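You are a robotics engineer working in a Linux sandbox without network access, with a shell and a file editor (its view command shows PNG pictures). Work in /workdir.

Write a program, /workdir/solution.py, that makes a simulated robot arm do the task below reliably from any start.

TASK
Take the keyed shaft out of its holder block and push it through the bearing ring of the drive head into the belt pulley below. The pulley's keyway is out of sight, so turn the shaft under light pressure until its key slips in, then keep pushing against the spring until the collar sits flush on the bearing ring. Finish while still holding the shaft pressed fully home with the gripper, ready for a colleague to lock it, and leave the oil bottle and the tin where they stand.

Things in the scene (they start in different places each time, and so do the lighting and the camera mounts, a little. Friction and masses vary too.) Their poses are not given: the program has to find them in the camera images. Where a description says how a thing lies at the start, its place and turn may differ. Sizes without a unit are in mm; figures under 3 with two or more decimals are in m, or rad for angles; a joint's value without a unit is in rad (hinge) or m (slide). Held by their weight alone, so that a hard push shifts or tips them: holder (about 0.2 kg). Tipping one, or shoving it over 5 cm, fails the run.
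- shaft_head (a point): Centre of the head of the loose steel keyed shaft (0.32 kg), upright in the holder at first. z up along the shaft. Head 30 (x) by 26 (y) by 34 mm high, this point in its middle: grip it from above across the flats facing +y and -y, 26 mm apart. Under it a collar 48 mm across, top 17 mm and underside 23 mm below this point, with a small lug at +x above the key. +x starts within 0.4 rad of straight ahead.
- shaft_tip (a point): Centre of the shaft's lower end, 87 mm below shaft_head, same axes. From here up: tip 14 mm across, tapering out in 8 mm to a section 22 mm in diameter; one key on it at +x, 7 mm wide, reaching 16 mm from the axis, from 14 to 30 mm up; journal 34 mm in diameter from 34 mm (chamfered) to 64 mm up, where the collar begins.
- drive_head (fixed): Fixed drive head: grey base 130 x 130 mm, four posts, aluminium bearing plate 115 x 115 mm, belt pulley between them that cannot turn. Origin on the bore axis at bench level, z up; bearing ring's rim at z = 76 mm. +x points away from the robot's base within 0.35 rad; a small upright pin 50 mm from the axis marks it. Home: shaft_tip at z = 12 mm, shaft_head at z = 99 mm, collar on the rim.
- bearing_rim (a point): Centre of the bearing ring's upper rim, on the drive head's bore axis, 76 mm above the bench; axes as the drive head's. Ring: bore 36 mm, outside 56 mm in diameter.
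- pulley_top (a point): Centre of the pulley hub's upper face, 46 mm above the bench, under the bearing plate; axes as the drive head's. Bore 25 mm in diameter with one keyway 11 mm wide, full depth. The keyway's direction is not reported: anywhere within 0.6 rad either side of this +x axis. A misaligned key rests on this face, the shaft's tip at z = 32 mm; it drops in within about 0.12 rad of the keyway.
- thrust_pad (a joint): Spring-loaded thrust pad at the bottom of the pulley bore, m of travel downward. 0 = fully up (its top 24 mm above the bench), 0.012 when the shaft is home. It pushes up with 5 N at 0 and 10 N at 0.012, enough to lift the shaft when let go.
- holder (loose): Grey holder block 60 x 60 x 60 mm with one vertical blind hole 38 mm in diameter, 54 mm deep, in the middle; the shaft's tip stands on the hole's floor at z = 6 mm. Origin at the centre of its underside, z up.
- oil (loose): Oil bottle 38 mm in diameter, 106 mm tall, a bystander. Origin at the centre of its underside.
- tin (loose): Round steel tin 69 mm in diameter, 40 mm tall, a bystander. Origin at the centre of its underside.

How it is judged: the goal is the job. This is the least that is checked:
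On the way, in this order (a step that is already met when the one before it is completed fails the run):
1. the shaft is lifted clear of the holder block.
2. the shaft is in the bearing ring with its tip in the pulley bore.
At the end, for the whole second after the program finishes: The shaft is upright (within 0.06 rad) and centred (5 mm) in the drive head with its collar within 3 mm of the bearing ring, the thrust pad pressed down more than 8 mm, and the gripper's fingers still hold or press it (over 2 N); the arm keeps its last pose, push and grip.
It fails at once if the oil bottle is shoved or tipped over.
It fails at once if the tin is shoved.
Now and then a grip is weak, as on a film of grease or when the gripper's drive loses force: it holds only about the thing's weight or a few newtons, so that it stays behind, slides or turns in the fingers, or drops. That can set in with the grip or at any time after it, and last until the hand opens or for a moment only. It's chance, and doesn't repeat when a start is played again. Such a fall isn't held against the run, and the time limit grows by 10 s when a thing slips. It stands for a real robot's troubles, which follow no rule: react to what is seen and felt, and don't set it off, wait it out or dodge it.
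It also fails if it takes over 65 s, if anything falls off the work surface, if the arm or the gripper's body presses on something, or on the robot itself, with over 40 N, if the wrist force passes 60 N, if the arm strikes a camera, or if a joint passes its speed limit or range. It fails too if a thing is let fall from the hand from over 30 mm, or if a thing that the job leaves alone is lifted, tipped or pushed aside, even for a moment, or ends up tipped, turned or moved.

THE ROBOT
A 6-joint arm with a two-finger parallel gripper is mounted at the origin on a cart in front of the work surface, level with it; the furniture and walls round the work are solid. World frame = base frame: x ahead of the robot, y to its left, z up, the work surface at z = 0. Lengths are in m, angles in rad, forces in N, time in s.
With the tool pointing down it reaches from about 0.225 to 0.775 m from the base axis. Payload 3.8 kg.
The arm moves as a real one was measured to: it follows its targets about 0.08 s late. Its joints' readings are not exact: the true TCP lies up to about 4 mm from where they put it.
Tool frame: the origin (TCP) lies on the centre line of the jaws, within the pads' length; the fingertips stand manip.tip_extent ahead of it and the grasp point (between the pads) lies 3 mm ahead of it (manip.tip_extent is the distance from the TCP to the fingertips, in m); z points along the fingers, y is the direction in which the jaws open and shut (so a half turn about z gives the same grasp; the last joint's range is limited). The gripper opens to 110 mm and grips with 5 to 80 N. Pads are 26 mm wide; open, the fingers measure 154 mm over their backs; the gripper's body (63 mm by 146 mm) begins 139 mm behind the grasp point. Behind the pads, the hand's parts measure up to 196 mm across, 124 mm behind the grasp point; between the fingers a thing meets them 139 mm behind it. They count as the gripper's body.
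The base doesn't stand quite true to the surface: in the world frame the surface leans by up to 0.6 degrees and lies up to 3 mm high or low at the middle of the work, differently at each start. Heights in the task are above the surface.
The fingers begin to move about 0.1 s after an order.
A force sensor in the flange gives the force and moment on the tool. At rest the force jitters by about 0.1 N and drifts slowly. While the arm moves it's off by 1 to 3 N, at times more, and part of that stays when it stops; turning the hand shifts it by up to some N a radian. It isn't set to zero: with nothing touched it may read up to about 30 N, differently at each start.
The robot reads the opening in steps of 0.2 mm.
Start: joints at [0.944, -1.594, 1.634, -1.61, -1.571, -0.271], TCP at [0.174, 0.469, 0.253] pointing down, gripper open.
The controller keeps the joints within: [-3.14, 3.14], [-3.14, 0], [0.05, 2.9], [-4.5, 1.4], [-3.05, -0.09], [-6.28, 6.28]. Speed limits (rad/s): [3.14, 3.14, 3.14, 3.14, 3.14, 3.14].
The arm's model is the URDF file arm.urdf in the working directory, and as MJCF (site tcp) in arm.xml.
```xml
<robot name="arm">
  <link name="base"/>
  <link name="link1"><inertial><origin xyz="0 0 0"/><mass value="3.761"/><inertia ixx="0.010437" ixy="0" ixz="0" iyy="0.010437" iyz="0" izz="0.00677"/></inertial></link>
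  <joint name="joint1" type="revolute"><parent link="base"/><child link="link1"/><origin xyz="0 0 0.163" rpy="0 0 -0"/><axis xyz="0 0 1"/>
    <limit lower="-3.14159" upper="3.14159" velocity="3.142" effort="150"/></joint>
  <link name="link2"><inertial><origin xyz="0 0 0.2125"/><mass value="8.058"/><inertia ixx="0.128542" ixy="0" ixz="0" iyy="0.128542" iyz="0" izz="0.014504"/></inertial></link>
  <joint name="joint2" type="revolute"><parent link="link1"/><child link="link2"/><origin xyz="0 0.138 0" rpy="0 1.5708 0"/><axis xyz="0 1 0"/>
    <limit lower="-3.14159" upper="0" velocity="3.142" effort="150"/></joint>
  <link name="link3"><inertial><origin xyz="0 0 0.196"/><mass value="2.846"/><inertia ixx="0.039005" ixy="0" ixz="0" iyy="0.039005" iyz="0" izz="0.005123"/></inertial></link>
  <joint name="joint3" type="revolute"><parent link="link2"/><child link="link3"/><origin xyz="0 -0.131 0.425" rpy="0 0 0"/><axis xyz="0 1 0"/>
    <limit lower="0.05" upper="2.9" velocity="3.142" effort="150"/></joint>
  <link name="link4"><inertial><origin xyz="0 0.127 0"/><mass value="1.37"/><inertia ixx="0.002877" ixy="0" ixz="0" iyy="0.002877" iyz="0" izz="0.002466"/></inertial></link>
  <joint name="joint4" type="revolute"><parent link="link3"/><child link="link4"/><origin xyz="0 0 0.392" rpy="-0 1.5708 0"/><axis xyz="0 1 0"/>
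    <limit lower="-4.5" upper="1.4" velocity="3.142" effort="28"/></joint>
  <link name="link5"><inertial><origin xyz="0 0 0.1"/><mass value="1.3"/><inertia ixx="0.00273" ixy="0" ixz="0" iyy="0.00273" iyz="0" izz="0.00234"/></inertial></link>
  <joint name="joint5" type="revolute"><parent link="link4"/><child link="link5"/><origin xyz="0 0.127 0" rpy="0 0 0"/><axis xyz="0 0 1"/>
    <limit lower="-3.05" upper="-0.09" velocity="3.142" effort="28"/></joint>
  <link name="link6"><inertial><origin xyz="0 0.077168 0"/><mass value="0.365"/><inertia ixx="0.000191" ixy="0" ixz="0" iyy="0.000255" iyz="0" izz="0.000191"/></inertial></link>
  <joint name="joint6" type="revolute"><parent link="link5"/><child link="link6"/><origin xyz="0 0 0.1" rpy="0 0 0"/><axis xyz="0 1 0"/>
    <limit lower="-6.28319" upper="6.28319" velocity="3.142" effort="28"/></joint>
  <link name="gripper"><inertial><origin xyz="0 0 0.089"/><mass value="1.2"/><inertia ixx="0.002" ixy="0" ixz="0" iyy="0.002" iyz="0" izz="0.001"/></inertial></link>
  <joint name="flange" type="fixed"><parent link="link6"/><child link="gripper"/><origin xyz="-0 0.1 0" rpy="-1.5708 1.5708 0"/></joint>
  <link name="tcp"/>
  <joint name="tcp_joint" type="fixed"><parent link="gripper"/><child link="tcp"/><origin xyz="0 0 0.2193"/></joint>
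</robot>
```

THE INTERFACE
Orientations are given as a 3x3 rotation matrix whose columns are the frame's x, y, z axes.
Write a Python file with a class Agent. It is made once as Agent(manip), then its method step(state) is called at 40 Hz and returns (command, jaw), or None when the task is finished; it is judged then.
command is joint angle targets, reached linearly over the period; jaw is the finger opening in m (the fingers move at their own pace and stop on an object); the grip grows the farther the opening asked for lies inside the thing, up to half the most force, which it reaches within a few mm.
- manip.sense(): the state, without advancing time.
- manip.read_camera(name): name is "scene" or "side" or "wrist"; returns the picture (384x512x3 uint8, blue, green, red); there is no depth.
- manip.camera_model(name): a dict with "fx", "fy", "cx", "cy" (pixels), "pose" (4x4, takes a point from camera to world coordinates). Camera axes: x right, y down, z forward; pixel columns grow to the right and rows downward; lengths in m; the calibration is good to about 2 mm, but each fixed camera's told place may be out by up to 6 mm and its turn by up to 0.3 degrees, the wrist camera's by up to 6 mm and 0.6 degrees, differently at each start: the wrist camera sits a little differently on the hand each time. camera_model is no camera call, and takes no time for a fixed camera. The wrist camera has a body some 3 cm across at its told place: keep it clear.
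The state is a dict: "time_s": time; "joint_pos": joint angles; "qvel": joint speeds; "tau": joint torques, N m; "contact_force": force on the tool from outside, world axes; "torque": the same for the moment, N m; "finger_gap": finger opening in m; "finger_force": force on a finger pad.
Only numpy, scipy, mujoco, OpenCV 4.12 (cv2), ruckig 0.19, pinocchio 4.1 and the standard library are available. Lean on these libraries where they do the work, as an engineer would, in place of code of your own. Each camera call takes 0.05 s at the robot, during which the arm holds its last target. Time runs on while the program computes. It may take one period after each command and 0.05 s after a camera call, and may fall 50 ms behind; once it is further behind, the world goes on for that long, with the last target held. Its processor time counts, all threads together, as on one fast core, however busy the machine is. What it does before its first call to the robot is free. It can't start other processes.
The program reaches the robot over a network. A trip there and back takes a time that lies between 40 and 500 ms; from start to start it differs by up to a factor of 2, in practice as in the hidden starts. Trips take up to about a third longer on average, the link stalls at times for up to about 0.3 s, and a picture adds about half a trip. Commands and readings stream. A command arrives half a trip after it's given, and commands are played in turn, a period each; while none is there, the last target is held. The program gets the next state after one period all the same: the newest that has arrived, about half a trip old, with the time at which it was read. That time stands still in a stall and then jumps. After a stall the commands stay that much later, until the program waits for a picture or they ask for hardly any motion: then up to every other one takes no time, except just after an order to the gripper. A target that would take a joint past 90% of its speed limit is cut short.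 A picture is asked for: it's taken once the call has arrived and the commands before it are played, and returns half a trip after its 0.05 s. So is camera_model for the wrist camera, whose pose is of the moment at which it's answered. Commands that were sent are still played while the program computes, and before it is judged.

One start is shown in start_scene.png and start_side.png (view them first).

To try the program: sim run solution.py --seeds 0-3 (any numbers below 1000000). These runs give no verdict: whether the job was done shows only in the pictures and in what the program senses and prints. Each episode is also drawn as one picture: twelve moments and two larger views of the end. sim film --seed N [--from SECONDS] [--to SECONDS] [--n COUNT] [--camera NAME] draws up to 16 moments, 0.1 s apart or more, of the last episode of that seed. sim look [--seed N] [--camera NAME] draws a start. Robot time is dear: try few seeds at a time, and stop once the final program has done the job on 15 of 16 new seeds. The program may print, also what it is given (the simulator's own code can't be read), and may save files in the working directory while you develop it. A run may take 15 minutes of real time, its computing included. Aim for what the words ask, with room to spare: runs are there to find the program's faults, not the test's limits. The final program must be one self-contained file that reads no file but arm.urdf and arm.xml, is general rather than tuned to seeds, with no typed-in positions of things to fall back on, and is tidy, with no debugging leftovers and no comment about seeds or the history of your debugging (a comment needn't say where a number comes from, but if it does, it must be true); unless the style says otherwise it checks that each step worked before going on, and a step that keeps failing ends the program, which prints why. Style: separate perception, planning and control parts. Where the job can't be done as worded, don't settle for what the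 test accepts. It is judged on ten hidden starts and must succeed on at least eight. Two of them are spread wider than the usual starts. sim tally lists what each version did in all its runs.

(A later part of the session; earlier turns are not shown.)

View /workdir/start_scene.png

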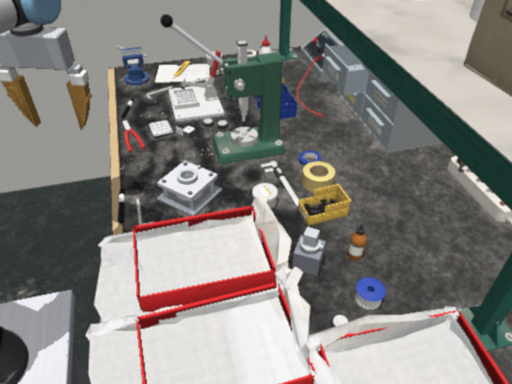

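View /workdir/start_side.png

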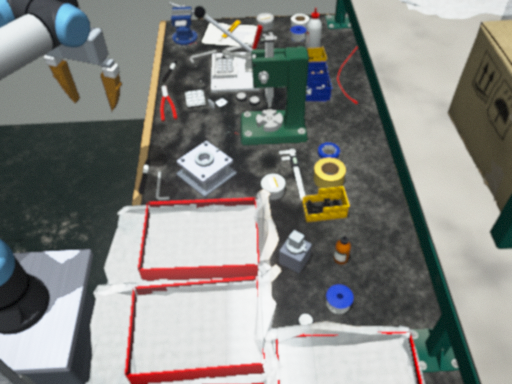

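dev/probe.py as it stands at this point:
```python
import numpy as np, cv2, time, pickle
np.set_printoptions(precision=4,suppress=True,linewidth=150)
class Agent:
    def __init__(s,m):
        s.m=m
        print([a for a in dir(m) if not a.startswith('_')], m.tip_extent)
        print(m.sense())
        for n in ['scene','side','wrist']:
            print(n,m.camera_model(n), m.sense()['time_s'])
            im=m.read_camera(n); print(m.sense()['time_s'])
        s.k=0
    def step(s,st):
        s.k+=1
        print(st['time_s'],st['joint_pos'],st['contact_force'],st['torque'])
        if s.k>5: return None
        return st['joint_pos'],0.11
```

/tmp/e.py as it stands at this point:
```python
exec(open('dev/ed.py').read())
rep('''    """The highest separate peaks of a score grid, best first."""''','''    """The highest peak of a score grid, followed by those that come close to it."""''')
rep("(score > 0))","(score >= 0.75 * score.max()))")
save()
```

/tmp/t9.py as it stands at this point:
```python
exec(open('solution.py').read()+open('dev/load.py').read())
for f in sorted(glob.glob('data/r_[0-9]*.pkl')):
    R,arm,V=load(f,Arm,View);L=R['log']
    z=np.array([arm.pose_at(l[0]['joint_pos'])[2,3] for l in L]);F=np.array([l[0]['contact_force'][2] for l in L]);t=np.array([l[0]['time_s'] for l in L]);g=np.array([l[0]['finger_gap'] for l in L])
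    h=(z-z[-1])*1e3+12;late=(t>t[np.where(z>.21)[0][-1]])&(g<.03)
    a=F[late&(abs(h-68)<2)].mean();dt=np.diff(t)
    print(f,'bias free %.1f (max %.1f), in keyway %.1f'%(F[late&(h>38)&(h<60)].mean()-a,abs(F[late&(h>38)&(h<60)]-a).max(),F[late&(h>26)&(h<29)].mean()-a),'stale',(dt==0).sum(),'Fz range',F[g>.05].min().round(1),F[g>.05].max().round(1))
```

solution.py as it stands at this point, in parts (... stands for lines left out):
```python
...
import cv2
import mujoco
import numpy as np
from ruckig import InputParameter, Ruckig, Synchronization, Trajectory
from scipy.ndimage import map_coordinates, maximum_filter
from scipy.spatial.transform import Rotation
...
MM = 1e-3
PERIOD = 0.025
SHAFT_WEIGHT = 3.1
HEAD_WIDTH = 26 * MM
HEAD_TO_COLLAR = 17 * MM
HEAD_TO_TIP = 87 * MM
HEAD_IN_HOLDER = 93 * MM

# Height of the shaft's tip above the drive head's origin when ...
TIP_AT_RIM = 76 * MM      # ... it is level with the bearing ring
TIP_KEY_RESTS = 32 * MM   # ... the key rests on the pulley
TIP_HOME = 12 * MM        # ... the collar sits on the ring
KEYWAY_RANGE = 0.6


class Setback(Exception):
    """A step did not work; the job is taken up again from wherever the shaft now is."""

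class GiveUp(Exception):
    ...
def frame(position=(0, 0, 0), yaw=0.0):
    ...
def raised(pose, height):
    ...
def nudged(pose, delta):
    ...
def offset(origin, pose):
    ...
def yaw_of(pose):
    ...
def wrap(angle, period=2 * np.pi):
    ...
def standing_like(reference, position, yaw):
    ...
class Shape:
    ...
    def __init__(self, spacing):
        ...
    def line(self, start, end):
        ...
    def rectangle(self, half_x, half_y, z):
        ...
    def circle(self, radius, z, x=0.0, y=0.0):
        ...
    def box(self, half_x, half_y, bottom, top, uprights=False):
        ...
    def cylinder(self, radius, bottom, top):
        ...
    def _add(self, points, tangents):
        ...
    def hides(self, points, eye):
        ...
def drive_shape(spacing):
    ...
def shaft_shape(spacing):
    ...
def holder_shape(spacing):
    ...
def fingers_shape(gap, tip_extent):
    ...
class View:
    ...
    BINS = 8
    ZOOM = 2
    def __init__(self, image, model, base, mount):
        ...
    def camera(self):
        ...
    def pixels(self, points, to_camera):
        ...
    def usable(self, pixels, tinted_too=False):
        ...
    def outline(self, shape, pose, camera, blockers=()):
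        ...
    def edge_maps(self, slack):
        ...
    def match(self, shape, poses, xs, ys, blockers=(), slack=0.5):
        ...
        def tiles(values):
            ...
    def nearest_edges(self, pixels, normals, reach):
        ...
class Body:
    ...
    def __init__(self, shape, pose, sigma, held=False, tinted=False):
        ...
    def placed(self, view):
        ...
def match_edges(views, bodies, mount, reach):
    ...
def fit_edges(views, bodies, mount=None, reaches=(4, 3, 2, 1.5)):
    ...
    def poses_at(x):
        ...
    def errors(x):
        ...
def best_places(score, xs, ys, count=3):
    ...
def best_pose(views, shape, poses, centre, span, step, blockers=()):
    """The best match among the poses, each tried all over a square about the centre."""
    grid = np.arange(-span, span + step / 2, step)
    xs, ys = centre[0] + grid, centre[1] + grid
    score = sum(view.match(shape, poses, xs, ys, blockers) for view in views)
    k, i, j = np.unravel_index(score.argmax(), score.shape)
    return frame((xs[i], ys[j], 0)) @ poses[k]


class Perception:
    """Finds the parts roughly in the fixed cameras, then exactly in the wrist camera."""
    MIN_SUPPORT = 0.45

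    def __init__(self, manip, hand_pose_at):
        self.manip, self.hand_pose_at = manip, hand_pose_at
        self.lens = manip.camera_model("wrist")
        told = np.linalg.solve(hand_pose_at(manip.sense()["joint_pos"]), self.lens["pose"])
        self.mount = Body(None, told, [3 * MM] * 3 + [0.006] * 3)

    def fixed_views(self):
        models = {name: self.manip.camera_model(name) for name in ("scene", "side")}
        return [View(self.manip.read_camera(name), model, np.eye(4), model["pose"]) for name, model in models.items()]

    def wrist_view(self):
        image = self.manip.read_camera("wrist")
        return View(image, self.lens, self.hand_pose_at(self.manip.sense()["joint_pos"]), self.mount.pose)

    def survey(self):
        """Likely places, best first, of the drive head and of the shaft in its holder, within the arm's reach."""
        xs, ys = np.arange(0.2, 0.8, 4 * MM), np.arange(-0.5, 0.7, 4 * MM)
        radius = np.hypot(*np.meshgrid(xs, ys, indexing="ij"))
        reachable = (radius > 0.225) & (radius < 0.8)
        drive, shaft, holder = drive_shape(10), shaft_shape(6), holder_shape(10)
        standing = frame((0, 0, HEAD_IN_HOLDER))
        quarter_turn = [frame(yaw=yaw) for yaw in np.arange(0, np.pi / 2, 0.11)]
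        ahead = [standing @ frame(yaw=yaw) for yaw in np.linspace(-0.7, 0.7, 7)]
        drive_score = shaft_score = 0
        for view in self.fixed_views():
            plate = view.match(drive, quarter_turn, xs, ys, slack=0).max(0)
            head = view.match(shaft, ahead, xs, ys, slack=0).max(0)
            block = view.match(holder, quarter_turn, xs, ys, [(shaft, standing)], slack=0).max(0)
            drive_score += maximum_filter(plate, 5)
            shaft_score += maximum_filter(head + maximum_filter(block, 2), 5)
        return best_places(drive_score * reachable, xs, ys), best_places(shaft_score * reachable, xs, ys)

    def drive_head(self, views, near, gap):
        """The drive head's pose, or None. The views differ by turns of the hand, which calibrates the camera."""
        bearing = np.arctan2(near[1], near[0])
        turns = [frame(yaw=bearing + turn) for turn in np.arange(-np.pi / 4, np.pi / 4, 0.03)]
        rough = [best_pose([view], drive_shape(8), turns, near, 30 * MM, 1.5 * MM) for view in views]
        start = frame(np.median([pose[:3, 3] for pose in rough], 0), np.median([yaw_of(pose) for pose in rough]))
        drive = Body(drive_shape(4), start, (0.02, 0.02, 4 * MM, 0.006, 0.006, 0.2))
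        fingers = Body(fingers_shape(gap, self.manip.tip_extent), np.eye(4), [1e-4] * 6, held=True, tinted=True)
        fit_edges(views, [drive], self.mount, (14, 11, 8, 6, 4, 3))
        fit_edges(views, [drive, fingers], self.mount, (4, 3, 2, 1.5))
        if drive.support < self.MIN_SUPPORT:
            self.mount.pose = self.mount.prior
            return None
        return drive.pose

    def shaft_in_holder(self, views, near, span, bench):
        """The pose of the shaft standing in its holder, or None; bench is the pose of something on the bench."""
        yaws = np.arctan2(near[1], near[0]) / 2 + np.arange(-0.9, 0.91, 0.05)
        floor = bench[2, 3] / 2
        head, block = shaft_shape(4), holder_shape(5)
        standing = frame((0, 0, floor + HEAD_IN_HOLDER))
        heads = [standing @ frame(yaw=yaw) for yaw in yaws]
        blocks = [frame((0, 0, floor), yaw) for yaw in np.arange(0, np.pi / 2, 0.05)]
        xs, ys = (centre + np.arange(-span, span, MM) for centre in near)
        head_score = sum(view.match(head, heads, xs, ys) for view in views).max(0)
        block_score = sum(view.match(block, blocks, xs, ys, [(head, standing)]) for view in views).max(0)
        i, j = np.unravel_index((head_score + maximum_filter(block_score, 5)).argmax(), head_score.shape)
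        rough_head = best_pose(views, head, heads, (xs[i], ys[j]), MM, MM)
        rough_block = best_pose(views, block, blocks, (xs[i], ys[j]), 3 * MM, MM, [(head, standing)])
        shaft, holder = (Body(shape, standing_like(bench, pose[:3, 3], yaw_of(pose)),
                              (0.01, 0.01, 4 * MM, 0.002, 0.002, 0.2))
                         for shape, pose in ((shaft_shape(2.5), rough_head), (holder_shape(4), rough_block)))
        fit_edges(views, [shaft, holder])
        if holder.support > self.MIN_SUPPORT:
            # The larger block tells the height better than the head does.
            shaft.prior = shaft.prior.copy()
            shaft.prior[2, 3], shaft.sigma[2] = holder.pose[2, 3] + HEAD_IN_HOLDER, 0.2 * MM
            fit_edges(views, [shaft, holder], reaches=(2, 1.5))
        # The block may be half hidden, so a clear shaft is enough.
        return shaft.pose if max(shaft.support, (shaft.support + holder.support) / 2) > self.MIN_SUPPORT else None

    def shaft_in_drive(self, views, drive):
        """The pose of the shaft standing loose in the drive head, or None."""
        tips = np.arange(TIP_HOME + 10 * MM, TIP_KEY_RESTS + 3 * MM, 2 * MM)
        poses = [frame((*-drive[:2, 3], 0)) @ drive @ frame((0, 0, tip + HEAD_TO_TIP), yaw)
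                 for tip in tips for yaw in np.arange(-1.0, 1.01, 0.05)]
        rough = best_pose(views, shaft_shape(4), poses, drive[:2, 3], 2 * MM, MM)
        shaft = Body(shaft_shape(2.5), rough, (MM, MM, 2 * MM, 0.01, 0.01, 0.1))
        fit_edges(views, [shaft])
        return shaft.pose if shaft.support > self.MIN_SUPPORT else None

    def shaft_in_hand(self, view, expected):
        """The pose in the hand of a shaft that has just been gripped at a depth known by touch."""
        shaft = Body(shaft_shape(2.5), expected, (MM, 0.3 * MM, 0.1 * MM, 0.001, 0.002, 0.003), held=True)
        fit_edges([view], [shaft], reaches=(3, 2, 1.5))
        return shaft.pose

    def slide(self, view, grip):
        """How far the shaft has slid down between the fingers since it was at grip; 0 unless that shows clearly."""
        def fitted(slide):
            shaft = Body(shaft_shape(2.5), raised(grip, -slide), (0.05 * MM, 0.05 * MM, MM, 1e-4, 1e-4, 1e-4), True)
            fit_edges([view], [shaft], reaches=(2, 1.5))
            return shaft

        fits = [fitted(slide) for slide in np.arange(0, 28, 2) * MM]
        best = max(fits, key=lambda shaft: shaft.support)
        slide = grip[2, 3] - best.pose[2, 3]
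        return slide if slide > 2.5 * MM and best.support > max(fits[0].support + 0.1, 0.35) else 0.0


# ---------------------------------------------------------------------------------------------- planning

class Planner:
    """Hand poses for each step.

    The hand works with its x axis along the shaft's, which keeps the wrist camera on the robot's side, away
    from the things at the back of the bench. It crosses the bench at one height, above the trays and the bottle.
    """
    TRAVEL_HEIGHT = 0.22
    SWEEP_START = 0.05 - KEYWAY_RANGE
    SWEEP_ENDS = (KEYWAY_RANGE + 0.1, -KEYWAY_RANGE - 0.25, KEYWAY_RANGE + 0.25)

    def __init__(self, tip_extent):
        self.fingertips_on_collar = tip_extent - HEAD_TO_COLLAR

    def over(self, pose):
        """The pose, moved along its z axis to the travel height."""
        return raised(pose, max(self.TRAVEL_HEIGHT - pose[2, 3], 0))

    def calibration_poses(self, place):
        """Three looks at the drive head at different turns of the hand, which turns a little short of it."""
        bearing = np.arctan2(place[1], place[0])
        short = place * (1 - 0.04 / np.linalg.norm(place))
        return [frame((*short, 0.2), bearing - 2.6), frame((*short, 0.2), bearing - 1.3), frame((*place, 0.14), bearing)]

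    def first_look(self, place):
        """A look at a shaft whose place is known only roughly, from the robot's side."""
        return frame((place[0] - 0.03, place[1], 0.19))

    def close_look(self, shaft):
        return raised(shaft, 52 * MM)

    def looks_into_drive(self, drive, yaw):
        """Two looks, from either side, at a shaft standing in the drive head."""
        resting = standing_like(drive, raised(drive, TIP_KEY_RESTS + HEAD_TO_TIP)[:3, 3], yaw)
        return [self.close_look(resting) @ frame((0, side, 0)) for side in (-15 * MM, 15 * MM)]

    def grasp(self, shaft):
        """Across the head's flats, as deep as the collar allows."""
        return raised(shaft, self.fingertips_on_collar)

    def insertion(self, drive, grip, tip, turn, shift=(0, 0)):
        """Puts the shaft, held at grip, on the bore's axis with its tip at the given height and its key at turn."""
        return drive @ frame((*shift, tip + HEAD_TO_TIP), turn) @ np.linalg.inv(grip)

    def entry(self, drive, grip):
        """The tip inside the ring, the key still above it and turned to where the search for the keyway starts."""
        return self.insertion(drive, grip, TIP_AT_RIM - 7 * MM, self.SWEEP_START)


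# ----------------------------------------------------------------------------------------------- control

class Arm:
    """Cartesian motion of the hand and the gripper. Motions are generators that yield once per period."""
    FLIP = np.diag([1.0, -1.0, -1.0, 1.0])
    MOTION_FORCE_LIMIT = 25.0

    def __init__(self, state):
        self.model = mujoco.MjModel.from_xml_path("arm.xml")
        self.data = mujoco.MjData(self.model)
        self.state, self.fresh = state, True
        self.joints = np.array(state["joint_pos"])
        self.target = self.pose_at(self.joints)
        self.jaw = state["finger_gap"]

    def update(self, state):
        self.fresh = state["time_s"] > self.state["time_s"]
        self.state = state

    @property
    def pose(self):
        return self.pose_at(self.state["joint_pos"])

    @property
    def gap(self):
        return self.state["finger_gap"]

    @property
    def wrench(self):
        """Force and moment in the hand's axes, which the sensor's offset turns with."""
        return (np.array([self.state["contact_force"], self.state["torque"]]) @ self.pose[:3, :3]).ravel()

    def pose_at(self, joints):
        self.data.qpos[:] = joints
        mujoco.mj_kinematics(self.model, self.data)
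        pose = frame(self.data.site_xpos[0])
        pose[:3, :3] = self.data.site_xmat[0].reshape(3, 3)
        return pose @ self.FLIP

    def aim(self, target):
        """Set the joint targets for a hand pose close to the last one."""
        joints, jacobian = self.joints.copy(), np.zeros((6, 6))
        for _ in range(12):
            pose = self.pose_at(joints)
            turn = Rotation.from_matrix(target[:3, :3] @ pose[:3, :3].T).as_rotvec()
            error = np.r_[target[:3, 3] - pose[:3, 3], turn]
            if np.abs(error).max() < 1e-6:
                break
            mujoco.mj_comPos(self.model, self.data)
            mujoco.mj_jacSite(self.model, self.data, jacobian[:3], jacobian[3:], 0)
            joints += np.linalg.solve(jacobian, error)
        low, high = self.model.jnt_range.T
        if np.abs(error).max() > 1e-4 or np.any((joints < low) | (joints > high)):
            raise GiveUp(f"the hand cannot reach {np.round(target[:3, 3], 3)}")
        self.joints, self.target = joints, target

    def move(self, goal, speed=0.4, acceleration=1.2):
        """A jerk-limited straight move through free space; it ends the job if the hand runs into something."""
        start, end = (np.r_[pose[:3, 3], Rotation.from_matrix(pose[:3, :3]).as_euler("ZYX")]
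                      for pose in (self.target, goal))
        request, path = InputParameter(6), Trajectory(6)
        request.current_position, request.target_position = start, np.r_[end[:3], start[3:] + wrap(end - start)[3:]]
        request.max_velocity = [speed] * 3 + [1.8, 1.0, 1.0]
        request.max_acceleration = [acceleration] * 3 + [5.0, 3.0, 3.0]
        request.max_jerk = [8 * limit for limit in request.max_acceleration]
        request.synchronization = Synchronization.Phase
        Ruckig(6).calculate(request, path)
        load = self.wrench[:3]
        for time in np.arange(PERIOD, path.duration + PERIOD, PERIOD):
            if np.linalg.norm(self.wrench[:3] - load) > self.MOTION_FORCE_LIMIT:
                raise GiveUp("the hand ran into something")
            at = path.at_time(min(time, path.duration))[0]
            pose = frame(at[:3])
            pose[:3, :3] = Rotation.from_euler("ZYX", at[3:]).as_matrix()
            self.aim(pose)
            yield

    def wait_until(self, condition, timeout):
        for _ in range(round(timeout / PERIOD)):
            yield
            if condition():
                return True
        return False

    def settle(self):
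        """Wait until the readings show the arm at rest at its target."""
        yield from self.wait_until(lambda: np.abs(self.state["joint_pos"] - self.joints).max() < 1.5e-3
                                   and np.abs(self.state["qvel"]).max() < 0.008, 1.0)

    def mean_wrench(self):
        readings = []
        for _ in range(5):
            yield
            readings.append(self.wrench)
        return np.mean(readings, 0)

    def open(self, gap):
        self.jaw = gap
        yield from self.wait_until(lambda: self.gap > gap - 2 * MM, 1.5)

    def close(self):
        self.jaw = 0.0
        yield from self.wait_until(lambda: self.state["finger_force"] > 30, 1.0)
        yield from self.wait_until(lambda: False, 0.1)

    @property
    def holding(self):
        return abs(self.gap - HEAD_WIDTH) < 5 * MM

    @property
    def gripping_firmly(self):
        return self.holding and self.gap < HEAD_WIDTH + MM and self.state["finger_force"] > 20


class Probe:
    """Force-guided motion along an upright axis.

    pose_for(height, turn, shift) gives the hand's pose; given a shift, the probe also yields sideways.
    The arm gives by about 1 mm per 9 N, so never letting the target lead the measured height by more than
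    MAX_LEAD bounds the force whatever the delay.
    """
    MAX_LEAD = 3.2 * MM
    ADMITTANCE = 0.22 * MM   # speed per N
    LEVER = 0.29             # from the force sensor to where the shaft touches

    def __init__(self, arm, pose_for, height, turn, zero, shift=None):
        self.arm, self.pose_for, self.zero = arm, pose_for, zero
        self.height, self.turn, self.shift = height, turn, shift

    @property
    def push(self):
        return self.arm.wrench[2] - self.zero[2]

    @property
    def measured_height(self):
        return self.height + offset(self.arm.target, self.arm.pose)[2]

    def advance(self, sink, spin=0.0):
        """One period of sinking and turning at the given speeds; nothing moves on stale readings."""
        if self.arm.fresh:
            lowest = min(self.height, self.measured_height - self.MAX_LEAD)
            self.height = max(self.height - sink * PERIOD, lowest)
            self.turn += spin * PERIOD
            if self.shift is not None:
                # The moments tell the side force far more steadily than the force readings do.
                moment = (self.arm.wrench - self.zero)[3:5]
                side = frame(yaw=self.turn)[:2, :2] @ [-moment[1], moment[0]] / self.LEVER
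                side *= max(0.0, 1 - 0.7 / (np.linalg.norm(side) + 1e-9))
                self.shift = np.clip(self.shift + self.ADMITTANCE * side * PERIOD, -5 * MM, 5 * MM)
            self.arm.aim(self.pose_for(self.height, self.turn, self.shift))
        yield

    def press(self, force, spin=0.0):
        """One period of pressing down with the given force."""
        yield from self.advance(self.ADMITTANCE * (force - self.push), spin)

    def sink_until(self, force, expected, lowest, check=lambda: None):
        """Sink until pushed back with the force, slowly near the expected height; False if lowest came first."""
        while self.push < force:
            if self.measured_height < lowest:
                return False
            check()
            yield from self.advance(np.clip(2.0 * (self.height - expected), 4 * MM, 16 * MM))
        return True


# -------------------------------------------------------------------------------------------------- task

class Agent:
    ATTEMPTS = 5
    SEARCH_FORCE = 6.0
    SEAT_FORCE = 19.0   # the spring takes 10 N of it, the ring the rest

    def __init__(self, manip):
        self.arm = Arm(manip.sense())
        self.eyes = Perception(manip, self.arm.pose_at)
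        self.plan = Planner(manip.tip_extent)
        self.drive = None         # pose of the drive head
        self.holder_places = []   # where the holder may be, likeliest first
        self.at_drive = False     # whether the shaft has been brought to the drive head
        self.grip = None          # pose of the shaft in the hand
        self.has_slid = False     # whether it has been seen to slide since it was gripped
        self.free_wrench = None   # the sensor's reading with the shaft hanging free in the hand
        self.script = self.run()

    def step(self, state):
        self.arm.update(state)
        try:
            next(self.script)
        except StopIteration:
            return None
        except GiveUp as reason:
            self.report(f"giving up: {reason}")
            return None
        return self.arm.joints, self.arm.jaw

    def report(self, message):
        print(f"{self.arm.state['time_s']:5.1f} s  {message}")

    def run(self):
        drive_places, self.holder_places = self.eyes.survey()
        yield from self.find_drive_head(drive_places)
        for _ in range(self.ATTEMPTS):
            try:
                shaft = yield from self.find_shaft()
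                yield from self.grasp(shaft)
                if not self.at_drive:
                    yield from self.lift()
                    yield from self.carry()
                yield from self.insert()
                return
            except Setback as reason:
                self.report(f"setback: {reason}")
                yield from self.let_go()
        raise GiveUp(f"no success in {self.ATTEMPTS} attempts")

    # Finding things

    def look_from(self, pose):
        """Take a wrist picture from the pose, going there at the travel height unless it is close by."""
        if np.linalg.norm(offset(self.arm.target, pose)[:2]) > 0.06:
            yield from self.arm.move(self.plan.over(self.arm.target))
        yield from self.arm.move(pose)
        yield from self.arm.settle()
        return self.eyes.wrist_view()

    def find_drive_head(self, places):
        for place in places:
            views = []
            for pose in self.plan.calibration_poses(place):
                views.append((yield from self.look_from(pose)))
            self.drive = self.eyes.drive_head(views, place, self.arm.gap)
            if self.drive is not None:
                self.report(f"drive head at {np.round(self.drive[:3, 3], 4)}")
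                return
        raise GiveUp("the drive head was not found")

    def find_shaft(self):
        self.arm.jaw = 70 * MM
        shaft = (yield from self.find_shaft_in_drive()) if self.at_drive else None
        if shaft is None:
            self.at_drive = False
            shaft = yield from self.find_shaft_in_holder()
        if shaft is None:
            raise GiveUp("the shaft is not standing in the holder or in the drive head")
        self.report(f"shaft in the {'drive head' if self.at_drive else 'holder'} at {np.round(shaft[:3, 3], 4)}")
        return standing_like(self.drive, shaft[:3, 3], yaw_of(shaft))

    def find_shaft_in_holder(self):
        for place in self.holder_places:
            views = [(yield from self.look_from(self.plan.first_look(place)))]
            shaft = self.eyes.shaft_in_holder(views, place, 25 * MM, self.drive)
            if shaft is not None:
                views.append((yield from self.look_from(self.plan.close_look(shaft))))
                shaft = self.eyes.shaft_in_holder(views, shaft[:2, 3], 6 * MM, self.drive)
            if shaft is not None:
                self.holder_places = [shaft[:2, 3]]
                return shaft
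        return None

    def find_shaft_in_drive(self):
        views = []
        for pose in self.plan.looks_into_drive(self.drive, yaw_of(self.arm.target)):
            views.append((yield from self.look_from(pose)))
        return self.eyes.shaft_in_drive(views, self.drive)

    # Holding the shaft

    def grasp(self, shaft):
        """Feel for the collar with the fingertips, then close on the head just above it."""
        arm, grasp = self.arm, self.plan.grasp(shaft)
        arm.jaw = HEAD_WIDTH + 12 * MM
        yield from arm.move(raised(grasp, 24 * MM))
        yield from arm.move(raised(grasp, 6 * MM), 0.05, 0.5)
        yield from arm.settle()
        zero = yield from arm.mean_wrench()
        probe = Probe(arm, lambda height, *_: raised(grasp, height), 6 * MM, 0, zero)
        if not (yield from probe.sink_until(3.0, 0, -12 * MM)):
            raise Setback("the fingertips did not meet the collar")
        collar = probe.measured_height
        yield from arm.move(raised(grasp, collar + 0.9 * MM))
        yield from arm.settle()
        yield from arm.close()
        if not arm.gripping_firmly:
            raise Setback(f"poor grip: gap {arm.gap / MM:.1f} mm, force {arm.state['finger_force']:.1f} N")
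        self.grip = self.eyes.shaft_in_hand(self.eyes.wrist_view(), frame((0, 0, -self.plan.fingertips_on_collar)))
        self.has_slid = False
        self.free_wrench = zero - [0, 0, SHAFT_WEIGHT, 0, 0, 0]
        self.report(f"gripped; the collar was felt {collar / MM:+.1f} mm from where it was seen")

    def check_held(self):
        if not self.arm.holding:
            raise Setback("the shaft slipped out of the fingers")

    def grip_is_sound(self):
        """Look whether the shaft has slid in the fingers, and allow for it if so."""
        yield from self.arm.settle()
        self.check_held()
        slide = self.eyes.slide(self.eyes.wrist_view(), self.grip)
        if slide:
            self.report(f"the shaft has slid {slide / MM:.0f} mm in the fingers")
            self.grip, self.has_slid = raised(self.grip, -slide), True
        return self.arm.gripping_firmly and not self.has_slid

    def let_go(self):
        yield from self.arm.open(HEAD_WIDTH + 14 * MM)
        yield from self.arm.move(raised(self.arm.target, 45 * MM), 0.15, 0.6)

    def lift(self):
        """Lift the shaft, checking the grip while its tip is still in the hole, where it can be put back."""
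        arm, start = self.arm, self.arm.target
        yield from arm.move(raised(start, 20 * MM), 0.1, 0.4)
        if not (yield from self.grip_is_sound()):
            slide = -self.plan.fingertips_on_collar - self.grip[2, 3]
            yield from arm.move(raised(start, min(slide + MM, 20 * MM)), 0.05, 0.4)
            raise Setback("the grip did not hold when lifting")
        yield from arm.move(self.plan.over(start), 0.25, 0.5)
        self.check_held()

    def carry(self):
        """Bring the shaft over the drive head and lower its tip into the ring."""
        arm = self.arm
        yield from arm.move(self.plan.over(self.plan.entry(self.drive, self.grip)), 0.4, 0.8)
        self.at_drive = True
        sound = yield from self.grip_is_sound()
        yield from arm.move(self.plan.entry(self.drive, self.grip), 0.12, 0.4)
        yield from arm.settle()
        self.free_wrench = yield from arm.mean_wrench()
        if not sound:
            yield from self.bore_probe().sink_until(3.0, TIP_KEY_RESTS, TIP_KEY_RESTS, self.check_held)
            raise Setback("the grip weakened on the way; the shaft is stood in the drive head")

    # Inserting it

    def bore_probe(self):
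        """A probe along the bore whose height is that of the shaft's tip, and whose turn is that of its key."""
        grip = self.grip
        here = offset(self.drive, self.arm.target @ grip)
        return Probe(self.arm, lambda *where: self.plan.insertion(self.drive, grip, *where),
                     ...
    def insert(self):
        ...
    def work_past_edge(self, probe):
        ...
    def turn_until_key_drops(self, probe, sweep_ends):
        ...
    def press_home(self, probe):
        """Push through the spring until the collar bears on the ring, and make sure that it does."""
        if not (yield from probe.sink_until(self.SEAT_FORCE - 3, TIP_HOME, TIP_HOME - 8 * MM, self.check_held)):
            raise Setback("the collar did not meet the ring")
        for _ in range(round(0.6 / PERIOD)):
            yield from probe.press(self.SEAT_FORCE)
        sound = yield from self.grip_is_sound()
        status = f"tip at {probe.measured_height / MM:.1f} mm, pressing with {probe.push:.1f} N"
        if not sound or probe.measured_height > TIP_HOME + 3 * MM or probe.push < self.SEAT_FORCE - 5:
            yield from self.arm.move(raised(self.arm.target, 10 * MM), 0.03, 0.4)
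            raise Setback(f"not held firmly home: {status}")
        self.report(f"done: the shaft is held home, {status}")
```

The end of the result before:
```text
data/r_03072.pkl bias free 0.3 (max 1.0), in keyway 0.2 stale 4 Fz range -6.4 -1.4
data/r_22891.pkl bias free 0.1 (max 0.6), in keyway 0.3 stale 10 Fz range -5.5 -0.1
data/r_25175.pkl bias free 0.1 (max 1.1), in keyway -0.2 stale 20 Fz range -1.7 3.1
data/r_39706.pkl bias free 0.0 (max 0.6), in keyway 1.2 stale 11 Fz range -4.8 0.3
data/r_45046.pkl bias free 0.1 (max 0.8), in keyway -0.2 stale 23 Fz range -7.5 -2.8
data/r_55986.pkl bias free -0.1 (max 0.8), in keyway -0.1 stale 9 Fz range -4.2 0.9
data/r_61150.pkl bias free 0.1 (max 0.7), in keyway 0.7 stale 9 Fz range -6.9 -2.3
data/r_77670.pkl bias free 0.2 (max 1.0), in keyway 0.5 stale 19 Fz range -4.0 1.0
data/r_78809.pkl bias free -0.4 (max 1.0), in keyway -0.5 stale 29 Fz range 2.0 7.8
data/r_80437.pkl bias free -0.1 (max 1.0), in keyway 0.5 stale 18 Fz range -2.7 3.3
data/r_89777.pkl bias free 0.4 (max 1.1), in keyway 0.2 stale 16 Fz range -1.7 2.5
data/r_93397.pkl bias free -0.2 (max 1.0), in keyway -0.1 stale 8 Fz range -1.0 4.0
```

```bash
cd /workdir; cat > /tmp/e.py <<'E'
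exec(open('dev/ed.py').read())
rep("max(fits[0].support + 0.1, 0.35)","max(fits[0].support + 0.2, 0.35)")
rep('''        sound = yield from self.grip_is_sound()
        status =''','''        yield from self.arm.settle()
        self.check_held()
        status =''')
rep("if not sound or probe.measured_height > TIP_HOME + 3 * MM or probe.push < self.SEAT_FORCE - 5:",
"""seated = probe.measured_height < TIP_HOME + 3 * MM and probe.push > self.SEAT_FORCE - 5
        if not (seated and self.arm.gripping_firmly):""")
rep('''        if not (yield from probe.sink_until(3.0, 0, -12 * MM)):
            raise Setback("the fingertips did not meet the collar")
''','''        while arm.finger_force < 1.5 and probe.push < 6.0:
            if probe.measured_height < -12 * MM:
                raise Setback("the fingertips did not meet the collar")
            yield from probe.sink_toward(0)
''')
rep('''    @property
    def wrench(self):''','''    @property
    def finger_force(self):
        return self.state["finger_force"]

    @property
    def wrench(self):''')
rep('lambda: self.state["finger_force"] > 30','lambda: self.finger_force > 30')
rep('and self.state["finger_force"] > 20','and self.finger_force > 20')
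rep("{arm.state['finger_force']:.1f}","{arm.finger_force:.1f}")
between('    def sink_until(','# -------','''    def sink_toward(self, expected):
        """One period of sinking, slowly near the height where contact is expected."""
        yield from self.advance(np.clip(2.0 * (self.height - expected), 4 * MM, 16 * MM))

    def sink_until(self, force, expected, lowest, check):
        """Sink until pushed back with the force, calling check on the way; False if lowest came first."""
        while self.push < force:
            if self.measured_height < lowest:
                return False
            check()
            yield from self.sink_toward(expected)
        return True


''')
rep('''        yield from self.wait_until(lambda: False, 0.1)
''','''        for _ in range(round(0.1 / PERIOD)):
            yield
''')
rep('''        yield from self.wait_until(lambda: self.finger_force > 30, 1.0)
''','''        yield from self.wait_until(lambda: self.finger_force > 30, 1.2)
''')
rep('''            yield
            if condition():
                return True
        return False
''','''            yield
            if condition():
                return
''')
save()
E
python /tmp/e.py
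cat > dev/fA.py <<'E'
_carry = _Agent.carry
def _c(s):
    s.drive = s.drive @ frame((0.0022, -0.0015, 0)); yield from _carry(s)
_Agent.carry = _c
E
cat > dev/fB.py <<'E'
_W = Agent
class Agent(_W):
    n = 0
    def step(s, st):
        r = super().step(st)
        if r is not None and s.at_drive and s.arm.pose[2, 3] < 0.165 and s.n < 14:
            s.n += 1; return r[0], 0.029
        return r
E
cat > dev/fC.py <<'E'
_W = Agent
class Agent(_W):
    n = 0
    def step(s, st):
        if s.at_drive and s.n == 0:
            s.has_slid = True; s.n = 1
        return super().step(st)
E
i=0; for f in A B C; do cat solution.py dev/wrap.py dev/f$f.py > dev/try$f.py; sim run dev/try$f.py --seeds $((120+i)); i=$((i+1)); done
```

```text
seed 120: ran (28.28 s, 2.06 s of it while the program computed)
  peaks (forces smoothed over 0.04 s; joint_speed as a share of its limit): {'wrist_N': 19.25, 'joint_speed': 0.57}
  printed:
    id 87829
      6.3 s  drive head at [ 0.4676  0.4258 -0.0055] [[0.87], [0.87, 0.7]]
      9.8 s  shaft in the holder at [0.6683 0.2303 0.0892] [[0.79, 0.66], [0.78, 0.66], [0.76, 0.69], [0.71, 0.69]]
     13.9 s  gripped; the collar was felt -1.4 mm from where it was seen [[0.84]]
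     21.7 s  contact with the tip at 33.4 mm [[0.87], [0.75]]
     24.5 s  key in the keyway at -0.18 rad []
     26.9 s  done: the shaft is held home, tip at 13.0 mm, pressing with 18.0 N []
seed 120 drawn, picture: /workdir/pics/film_52_120.png
1 run
seed 121: ran (33.79 s, 2.28 s of it while the program computed)
  peaks (forces smoothed over 0.04 s; joint_speed as a share of its limit): {'wrist_N': 26.44, 'joint_speed': 0.57}
  printed:
    id 98031
      6.7 s  drive head at [ 0.5042  0.4163 -0.0015] [[0.88], [0.88, 0.77]]
     10.5 s  shaft in the holder at [0.6727 0.0761 0.0921] [[0.83, 0.61], [0.74, 0.61], [0.82, 0.64], [0.75, 0.64]]
     14.8 s  gripped; the collar was felt -1.5 mm from where it was seen [[0.96]]
     20.8 s  setback: the shaft slipped out of the fingers [[0.83], [0.66]]
     23.6 s  shaft in the drive head at [0.5032 0.4156 0.109 ] [[0.59]]
     26.2 s  gripped; the collar was felt +6.9 mm from where it was seen [[0.53]]
     26.9 s  contact with the tip at 31.2 mm []
     28.7 s  key in the keyway at -0.24 rad []
     32.4 s  done: the shaft is held home, tip at 13.3 mm, pressing with 19.1 N []
seed 121 drawn, picture: /workdir/pics/film_53_121.png
1 run
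seed 122: ran (33.72 s, 2.33 s of it while the program computed)
  peaks (forces smoothed over 0.04 s; joint_speed as a share of its limit): {'wrist_N': 17.94, 'joint_speed': 0.57}
  printed:
    id 28851
      6.9 s  drive head at [ 0.5426  0.3797 -0.0036] [[0.89], [0.89, 0.58]]
     10.5 s  shaft in the holder at [0.6731 0.1644 0.0921] [[0.75, 0.68], [0.74, 0.68], [0.81, 0.68], [0.7, 0.68]]
     14.6 s  gripped; the collar was felt -0.9 mm from where it was seen [[0.85]]
     23.2 s  setback: the grip weakened on the way; the shaft is stood in the drive head [[0.92], [0.8]]
     25.8 s  shaft in the drive head at [0.5432 0.3799 0.1053] [[0.64]]
     29.8 s  gripped; the collar was felt +0.1 mm from where it was seen [[0.48]]
     29.8 s  key in the keyway at -0.55 rad []
     32.3 s  done: the shaft is held home, tip at 12.8 mm, pressing with 18.4 N []
seed 122 drawn, picture: /workdir/pics/film_54_122.png
1 run
```

```bash
cd /workdir; cat > /tmp/e.py <<'E'
exec(open('dev/ed.py').read())
rep('''        while self.push < force:
            if self.measured_height < lowest:
                return False
            check()
            yield from self.sink_toward(expected)
        return True
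''','''        while self.measured_height > lowest:
            check()
            if self.push > force:
                return True
            yield from self.sink_toward(expected)
        return False
''')
between('    def shaft_in_drive','    def shaft_in_hand','''    def shaft_in_drive(self, views, drive):
        """The pose of the shaft standing loose in the drive head, or None.

        It may rest on its key or, lower, on the thrust pad. The pictures hardly tell which, so the pose is
        given at the higher of the two and the rest is left to touch.
        """
        def standing(tip, yaw):
            return standing_like(drive, raised(drive, tip + HEAD_TO_TIP)[:3, 3], yaw)

        poses = [frame((*-drive[:2, 3], 0)) @ standing(tip, yaw_of(drive) + turn)
                 for tip in (TIP_ON_PAD, TIP_KEY_RESTS) for turn in np.arange(-1.0, 1.01, 0.05)]
        rough = best_pose(views, shaft_shape(4), poses, drive[:2, 3], 3 * MM, MM)
        shaft = Body(shaft_shape(2.5), rough, (2 * MM, 2 * MM, 2 * MM, 0.015, 0.015, 0.1))
        fit_edges(views, [shaft])
        return standing(TIP_KEY_RESTS, yaw_of(shaft.pose)) if shaft.support > self.MIN_SUPPORT else None

''')
rep('''TIP_HOME = 12 * MM ''','''TIP_ON_PAD = 24 * MM      # ... it stands on the raised thrust pad
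TIP_HOME = 12 * MM ''')
rep("if probe.measured_height < -12 * MM:","if probe.measured_height < -18 * MM:")
save()
E
python /tmp/e.py
cat > /tmp/t10.py <<'E'
exec(open('solution.py').read()+open('dev/load.py').read())
ims=[]
class M:
    tip_extent=.022
    def __init__(s,R): s.R=R
    def camera_model(s,n): return s.R['models'][n]
    def sense(s): return s.R['s0']
fe=fit_edges;last=[]
def fit_edges(v,b,*a,**k): fe(v,b,*a,**k);last[:]=b
for i in ('98031','28851','93397','80437','03072'):
    R,arm,V=load(f'data/r_{i}.pkl',Arm,View);P=Perception(M(R),arm.pose_at)
    for v in V[2:5]: v.mount=P.mount.pose
    d=P.drive_head(V[2:5],V[4].base[:2,3],.1105)
    V[4].mount=P.mount.pose;print('empty',P.shaft_in_drive(V[4:5],d) is None,last[0].support)
    W=[v for v in V[8:] if v.st['finger_gap']>.06]
    if W:
        s=P.shaft_in_drive(W,d);print(offset(d,last[0].pose),last[0].support);ims+=[draw(v,list(last),55,450) for v in W]
sheet(ims[::2]+ims[1::2],3)
E
python /tmp/t10.py
```

View /tmp/a.png

```text
empty True 0.33325946
[-0.004   0.002   0.1149 -0.0002 -0.0451 -0.5128] 0.5685638
empty True 0.2427974
[ 0.0003 -0.0004  0.1094  0.0058 -0.0172 -0.5477] 0.6585773
empty True 0.121030174
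[ 0.0009 -0.0009  0.1109  0.0018 -0.0143  0.5227] 0.6770829
empty True 0.2292799
empty True 0.17076439
```

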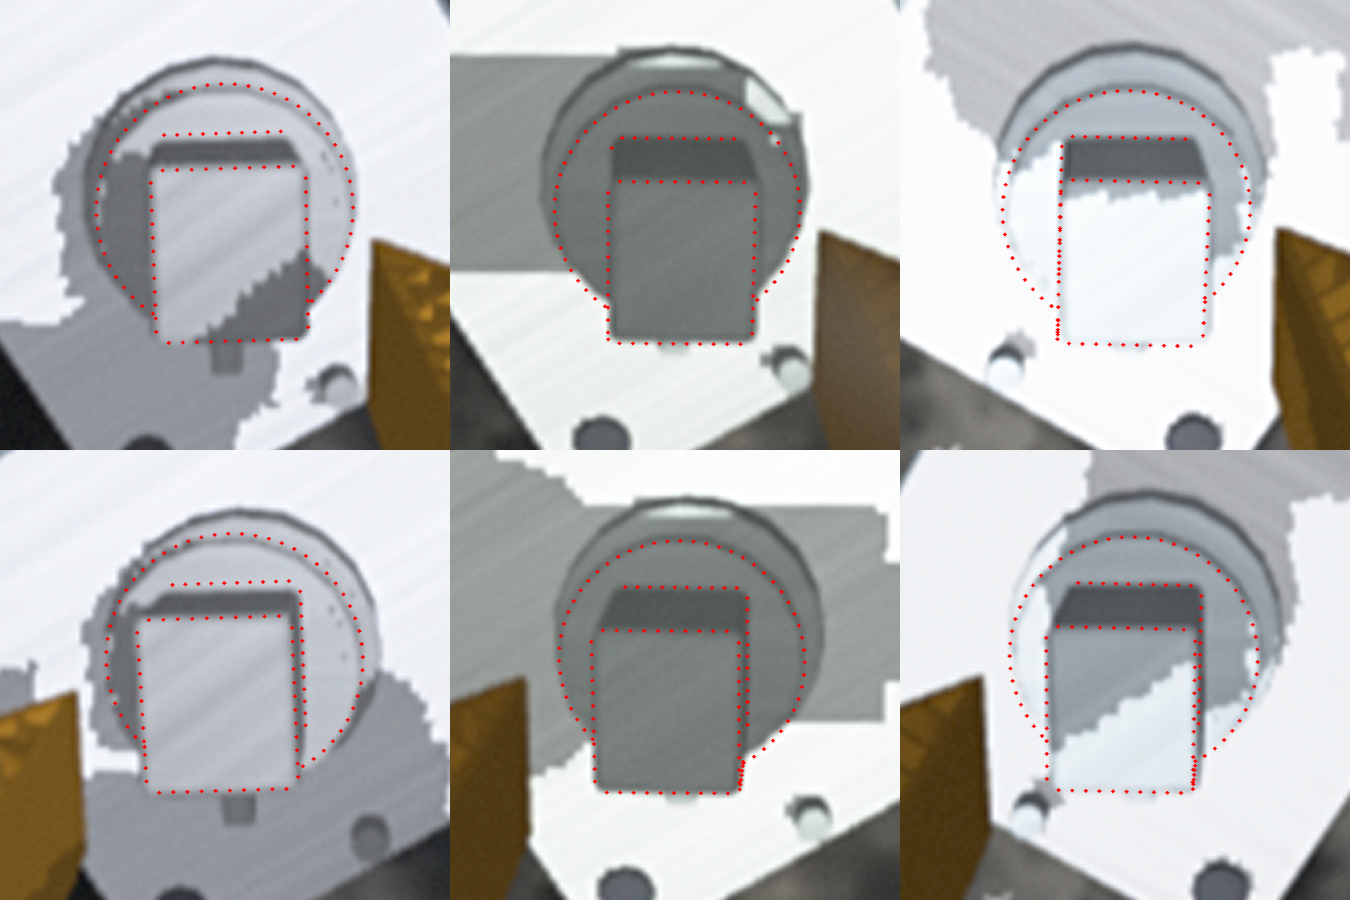

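```bash
cd /workdir; cat > /tmp/e.py <<'E'
exec(open('dev/ed.py').read())
between('    def shaft_in_drive','    def shaft_in_hand','''    def shaft_in_drive(self, views, drive):
        """The pose of the shaft standing loose in the drive head, or None.

        It stands upright on the thrust pad, or higher up on its key, leaning away from it. The pose is given
        at the higher level in both cases, and the true height is left to touch.
        """
        def standing(tip, lean, turn):
            pivot = 30 * MM
            return raised(nudged(drive @ frame((0, 0, tip + pivot), turn), (0, 0, 0, 0, -lean, 0)), HEAD_TO_TIP - pivot)

        poses = [frame((*-drive[:2, 3], 0)) @ standing(tip, lean, turn)
                 for tip, lean in ((TIP_ON_PAD, 0), (TIP_KEY_RESTS, 0.075)) for turn in np.arange(-1.0, 1.01, 0.05)]
        rough = best_pose(views, shaft_shape(4), poses, drive[:2, 3], 2 * MM, MM)
        shaft = Body(shaft_shape(2.5), rough, (2 * MM, 2 * MM, 0.5 * MM, 0.015, 0.015, 0.1))
        fit_edges(views, [shaft])
        if shaft.support < self.MIN_SUPPORT:
            return None
        return raised(shaft.pose, TIP_KEY_RESTS + HEAD_TO_TIP - offset(drive, shaft.pose)[2])

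''')
rep("        return standing_like(self.drive, shaft[:3, 3], yaw_of(shaft))\n","        return shaft\n")
rep('''                if not self.at_drive:
                    yield from self.lift()''','''                if self.at_drive:
                    yield from self.straighten()
                else:
                    yield from self.lift()''')
rep('''    # Inserting it
''','''    def straighten(self):
        """Stand a shaft that was gripped inside the drive head on the bore's axis."""
        probe = self.bore_probe()
        yield from self.arm.move(self.plan.insertion(self.drive, self.grip, probe.height + 2 * MM, probe.turn), 0.02, 0.2)
        yield from self.arm.settle()

    # Inserting it
''')
save()
E
python /tmp/e.py; python /tmp/t10.py; cat solution.py dev/wrap.py dev/fB.py > dev/tryB.py; sim run dev/tryB.py --seeds 121,123; python dev/plot.py last 19 36
```

View /tmp/a.png

View /tmp/p.png

```text
empty True 0.38339514
[-0.0042  0.0021  0.1185 -0.0203 -0.0937 -0.5272] 0.6119223
empty True 0.3266046
[ 0.     -0.0002  0.1108  0.0067 -0.0196 -0.5464] 0.6422699
empty True 0.1457723
[ 0.0009 -0.001   0.111   0.0018 -0.0144  0.5222] 0.6749776
empty True 0.36565906
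empty True 0.35963285
seed 121: ran (36.62 s, 2.1 s of it while the program computed)
  peaks (forces smoothed over 0.04 s; joint_speed as a share of its limit): {'wrist_N': 18.84, 'joint_speed': 0.57}
  printed:
    id 98031
      6.6 s  drive head at [ 0.5042  0.4163 -0.0015] [[0.89], [0.88, 0.74]]
     10.5 s  shaft in the holder at [0.6727 0.0761 0.092 ] [[0.86, 0.61], [0.76, 0.61], [0.84, 0.64], [0.76, 0.64]]
     14.7 s  gripped; the collar was felt -1.5 mm from where it was seen [[0.96]]
     20.7 s  setback: the shaft slipped out of the fingers [[0.83], [0.69]]
     23.4 s  shaft in the drive head at [0.4998 0.4153 0.1175] [[0.63]]
     27.7 s  gripped; the collar was felt -1.4 mm from where it was seen [[0.79]]
     29.1 s  contact with the tip at 33.0 mm []
     31.7 s  key in the keyway at -0.18 rad []
     35.2 s  done: the shaft is held home, tip at 12.8 mm, pressing with 18.3 N []
seed 123: ran (33.16 s, 2.12 s of it while the program computed)
  peaks (forces smoothed over 0.04 s; joint_speed as a share of its limit): {'wrist_N': 17.66, 'joint_speed': 0.57}
  printed:
    id 93224
      6.2 s  drive head at [0.4371 0.4235 0.0015] [[0.8], [0.79, 0.72]]
      9.9 s  shaft in the holder at [0.6838 0.0783 0.0939] [[0.81, 0.8], [0.75, 0.8], [0.84, 0.84], [0.78, 0.84]]
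     13.9 s  gripped; the collar was felt -1.5 mm from where it was seen [[0.92]]
     19.5 s  setback: the shaft slipped out of the fingers [[0.92], [0.75]]
     22.1 s  shaft in the drive head at [0.4323 0.4242 0.1205] [[0.56]]
     26.1 s  gripped; the collar was felt -1.4 mm from where it was seen [[0.61]]
     27.4 s  contact with the tip at 32.7 mm []
     29.4 s  key in the keyway at -0.34 rad []
     31.8 s  done: the shaft is held home, tip at 12.9 mm, pressing with 18.6 N []
seed 121 drawn, picture: /workdir/pics/film_56_121.png
seed 123 drawn, picture: /workdir/pics/film_56_123.png
2 run
```

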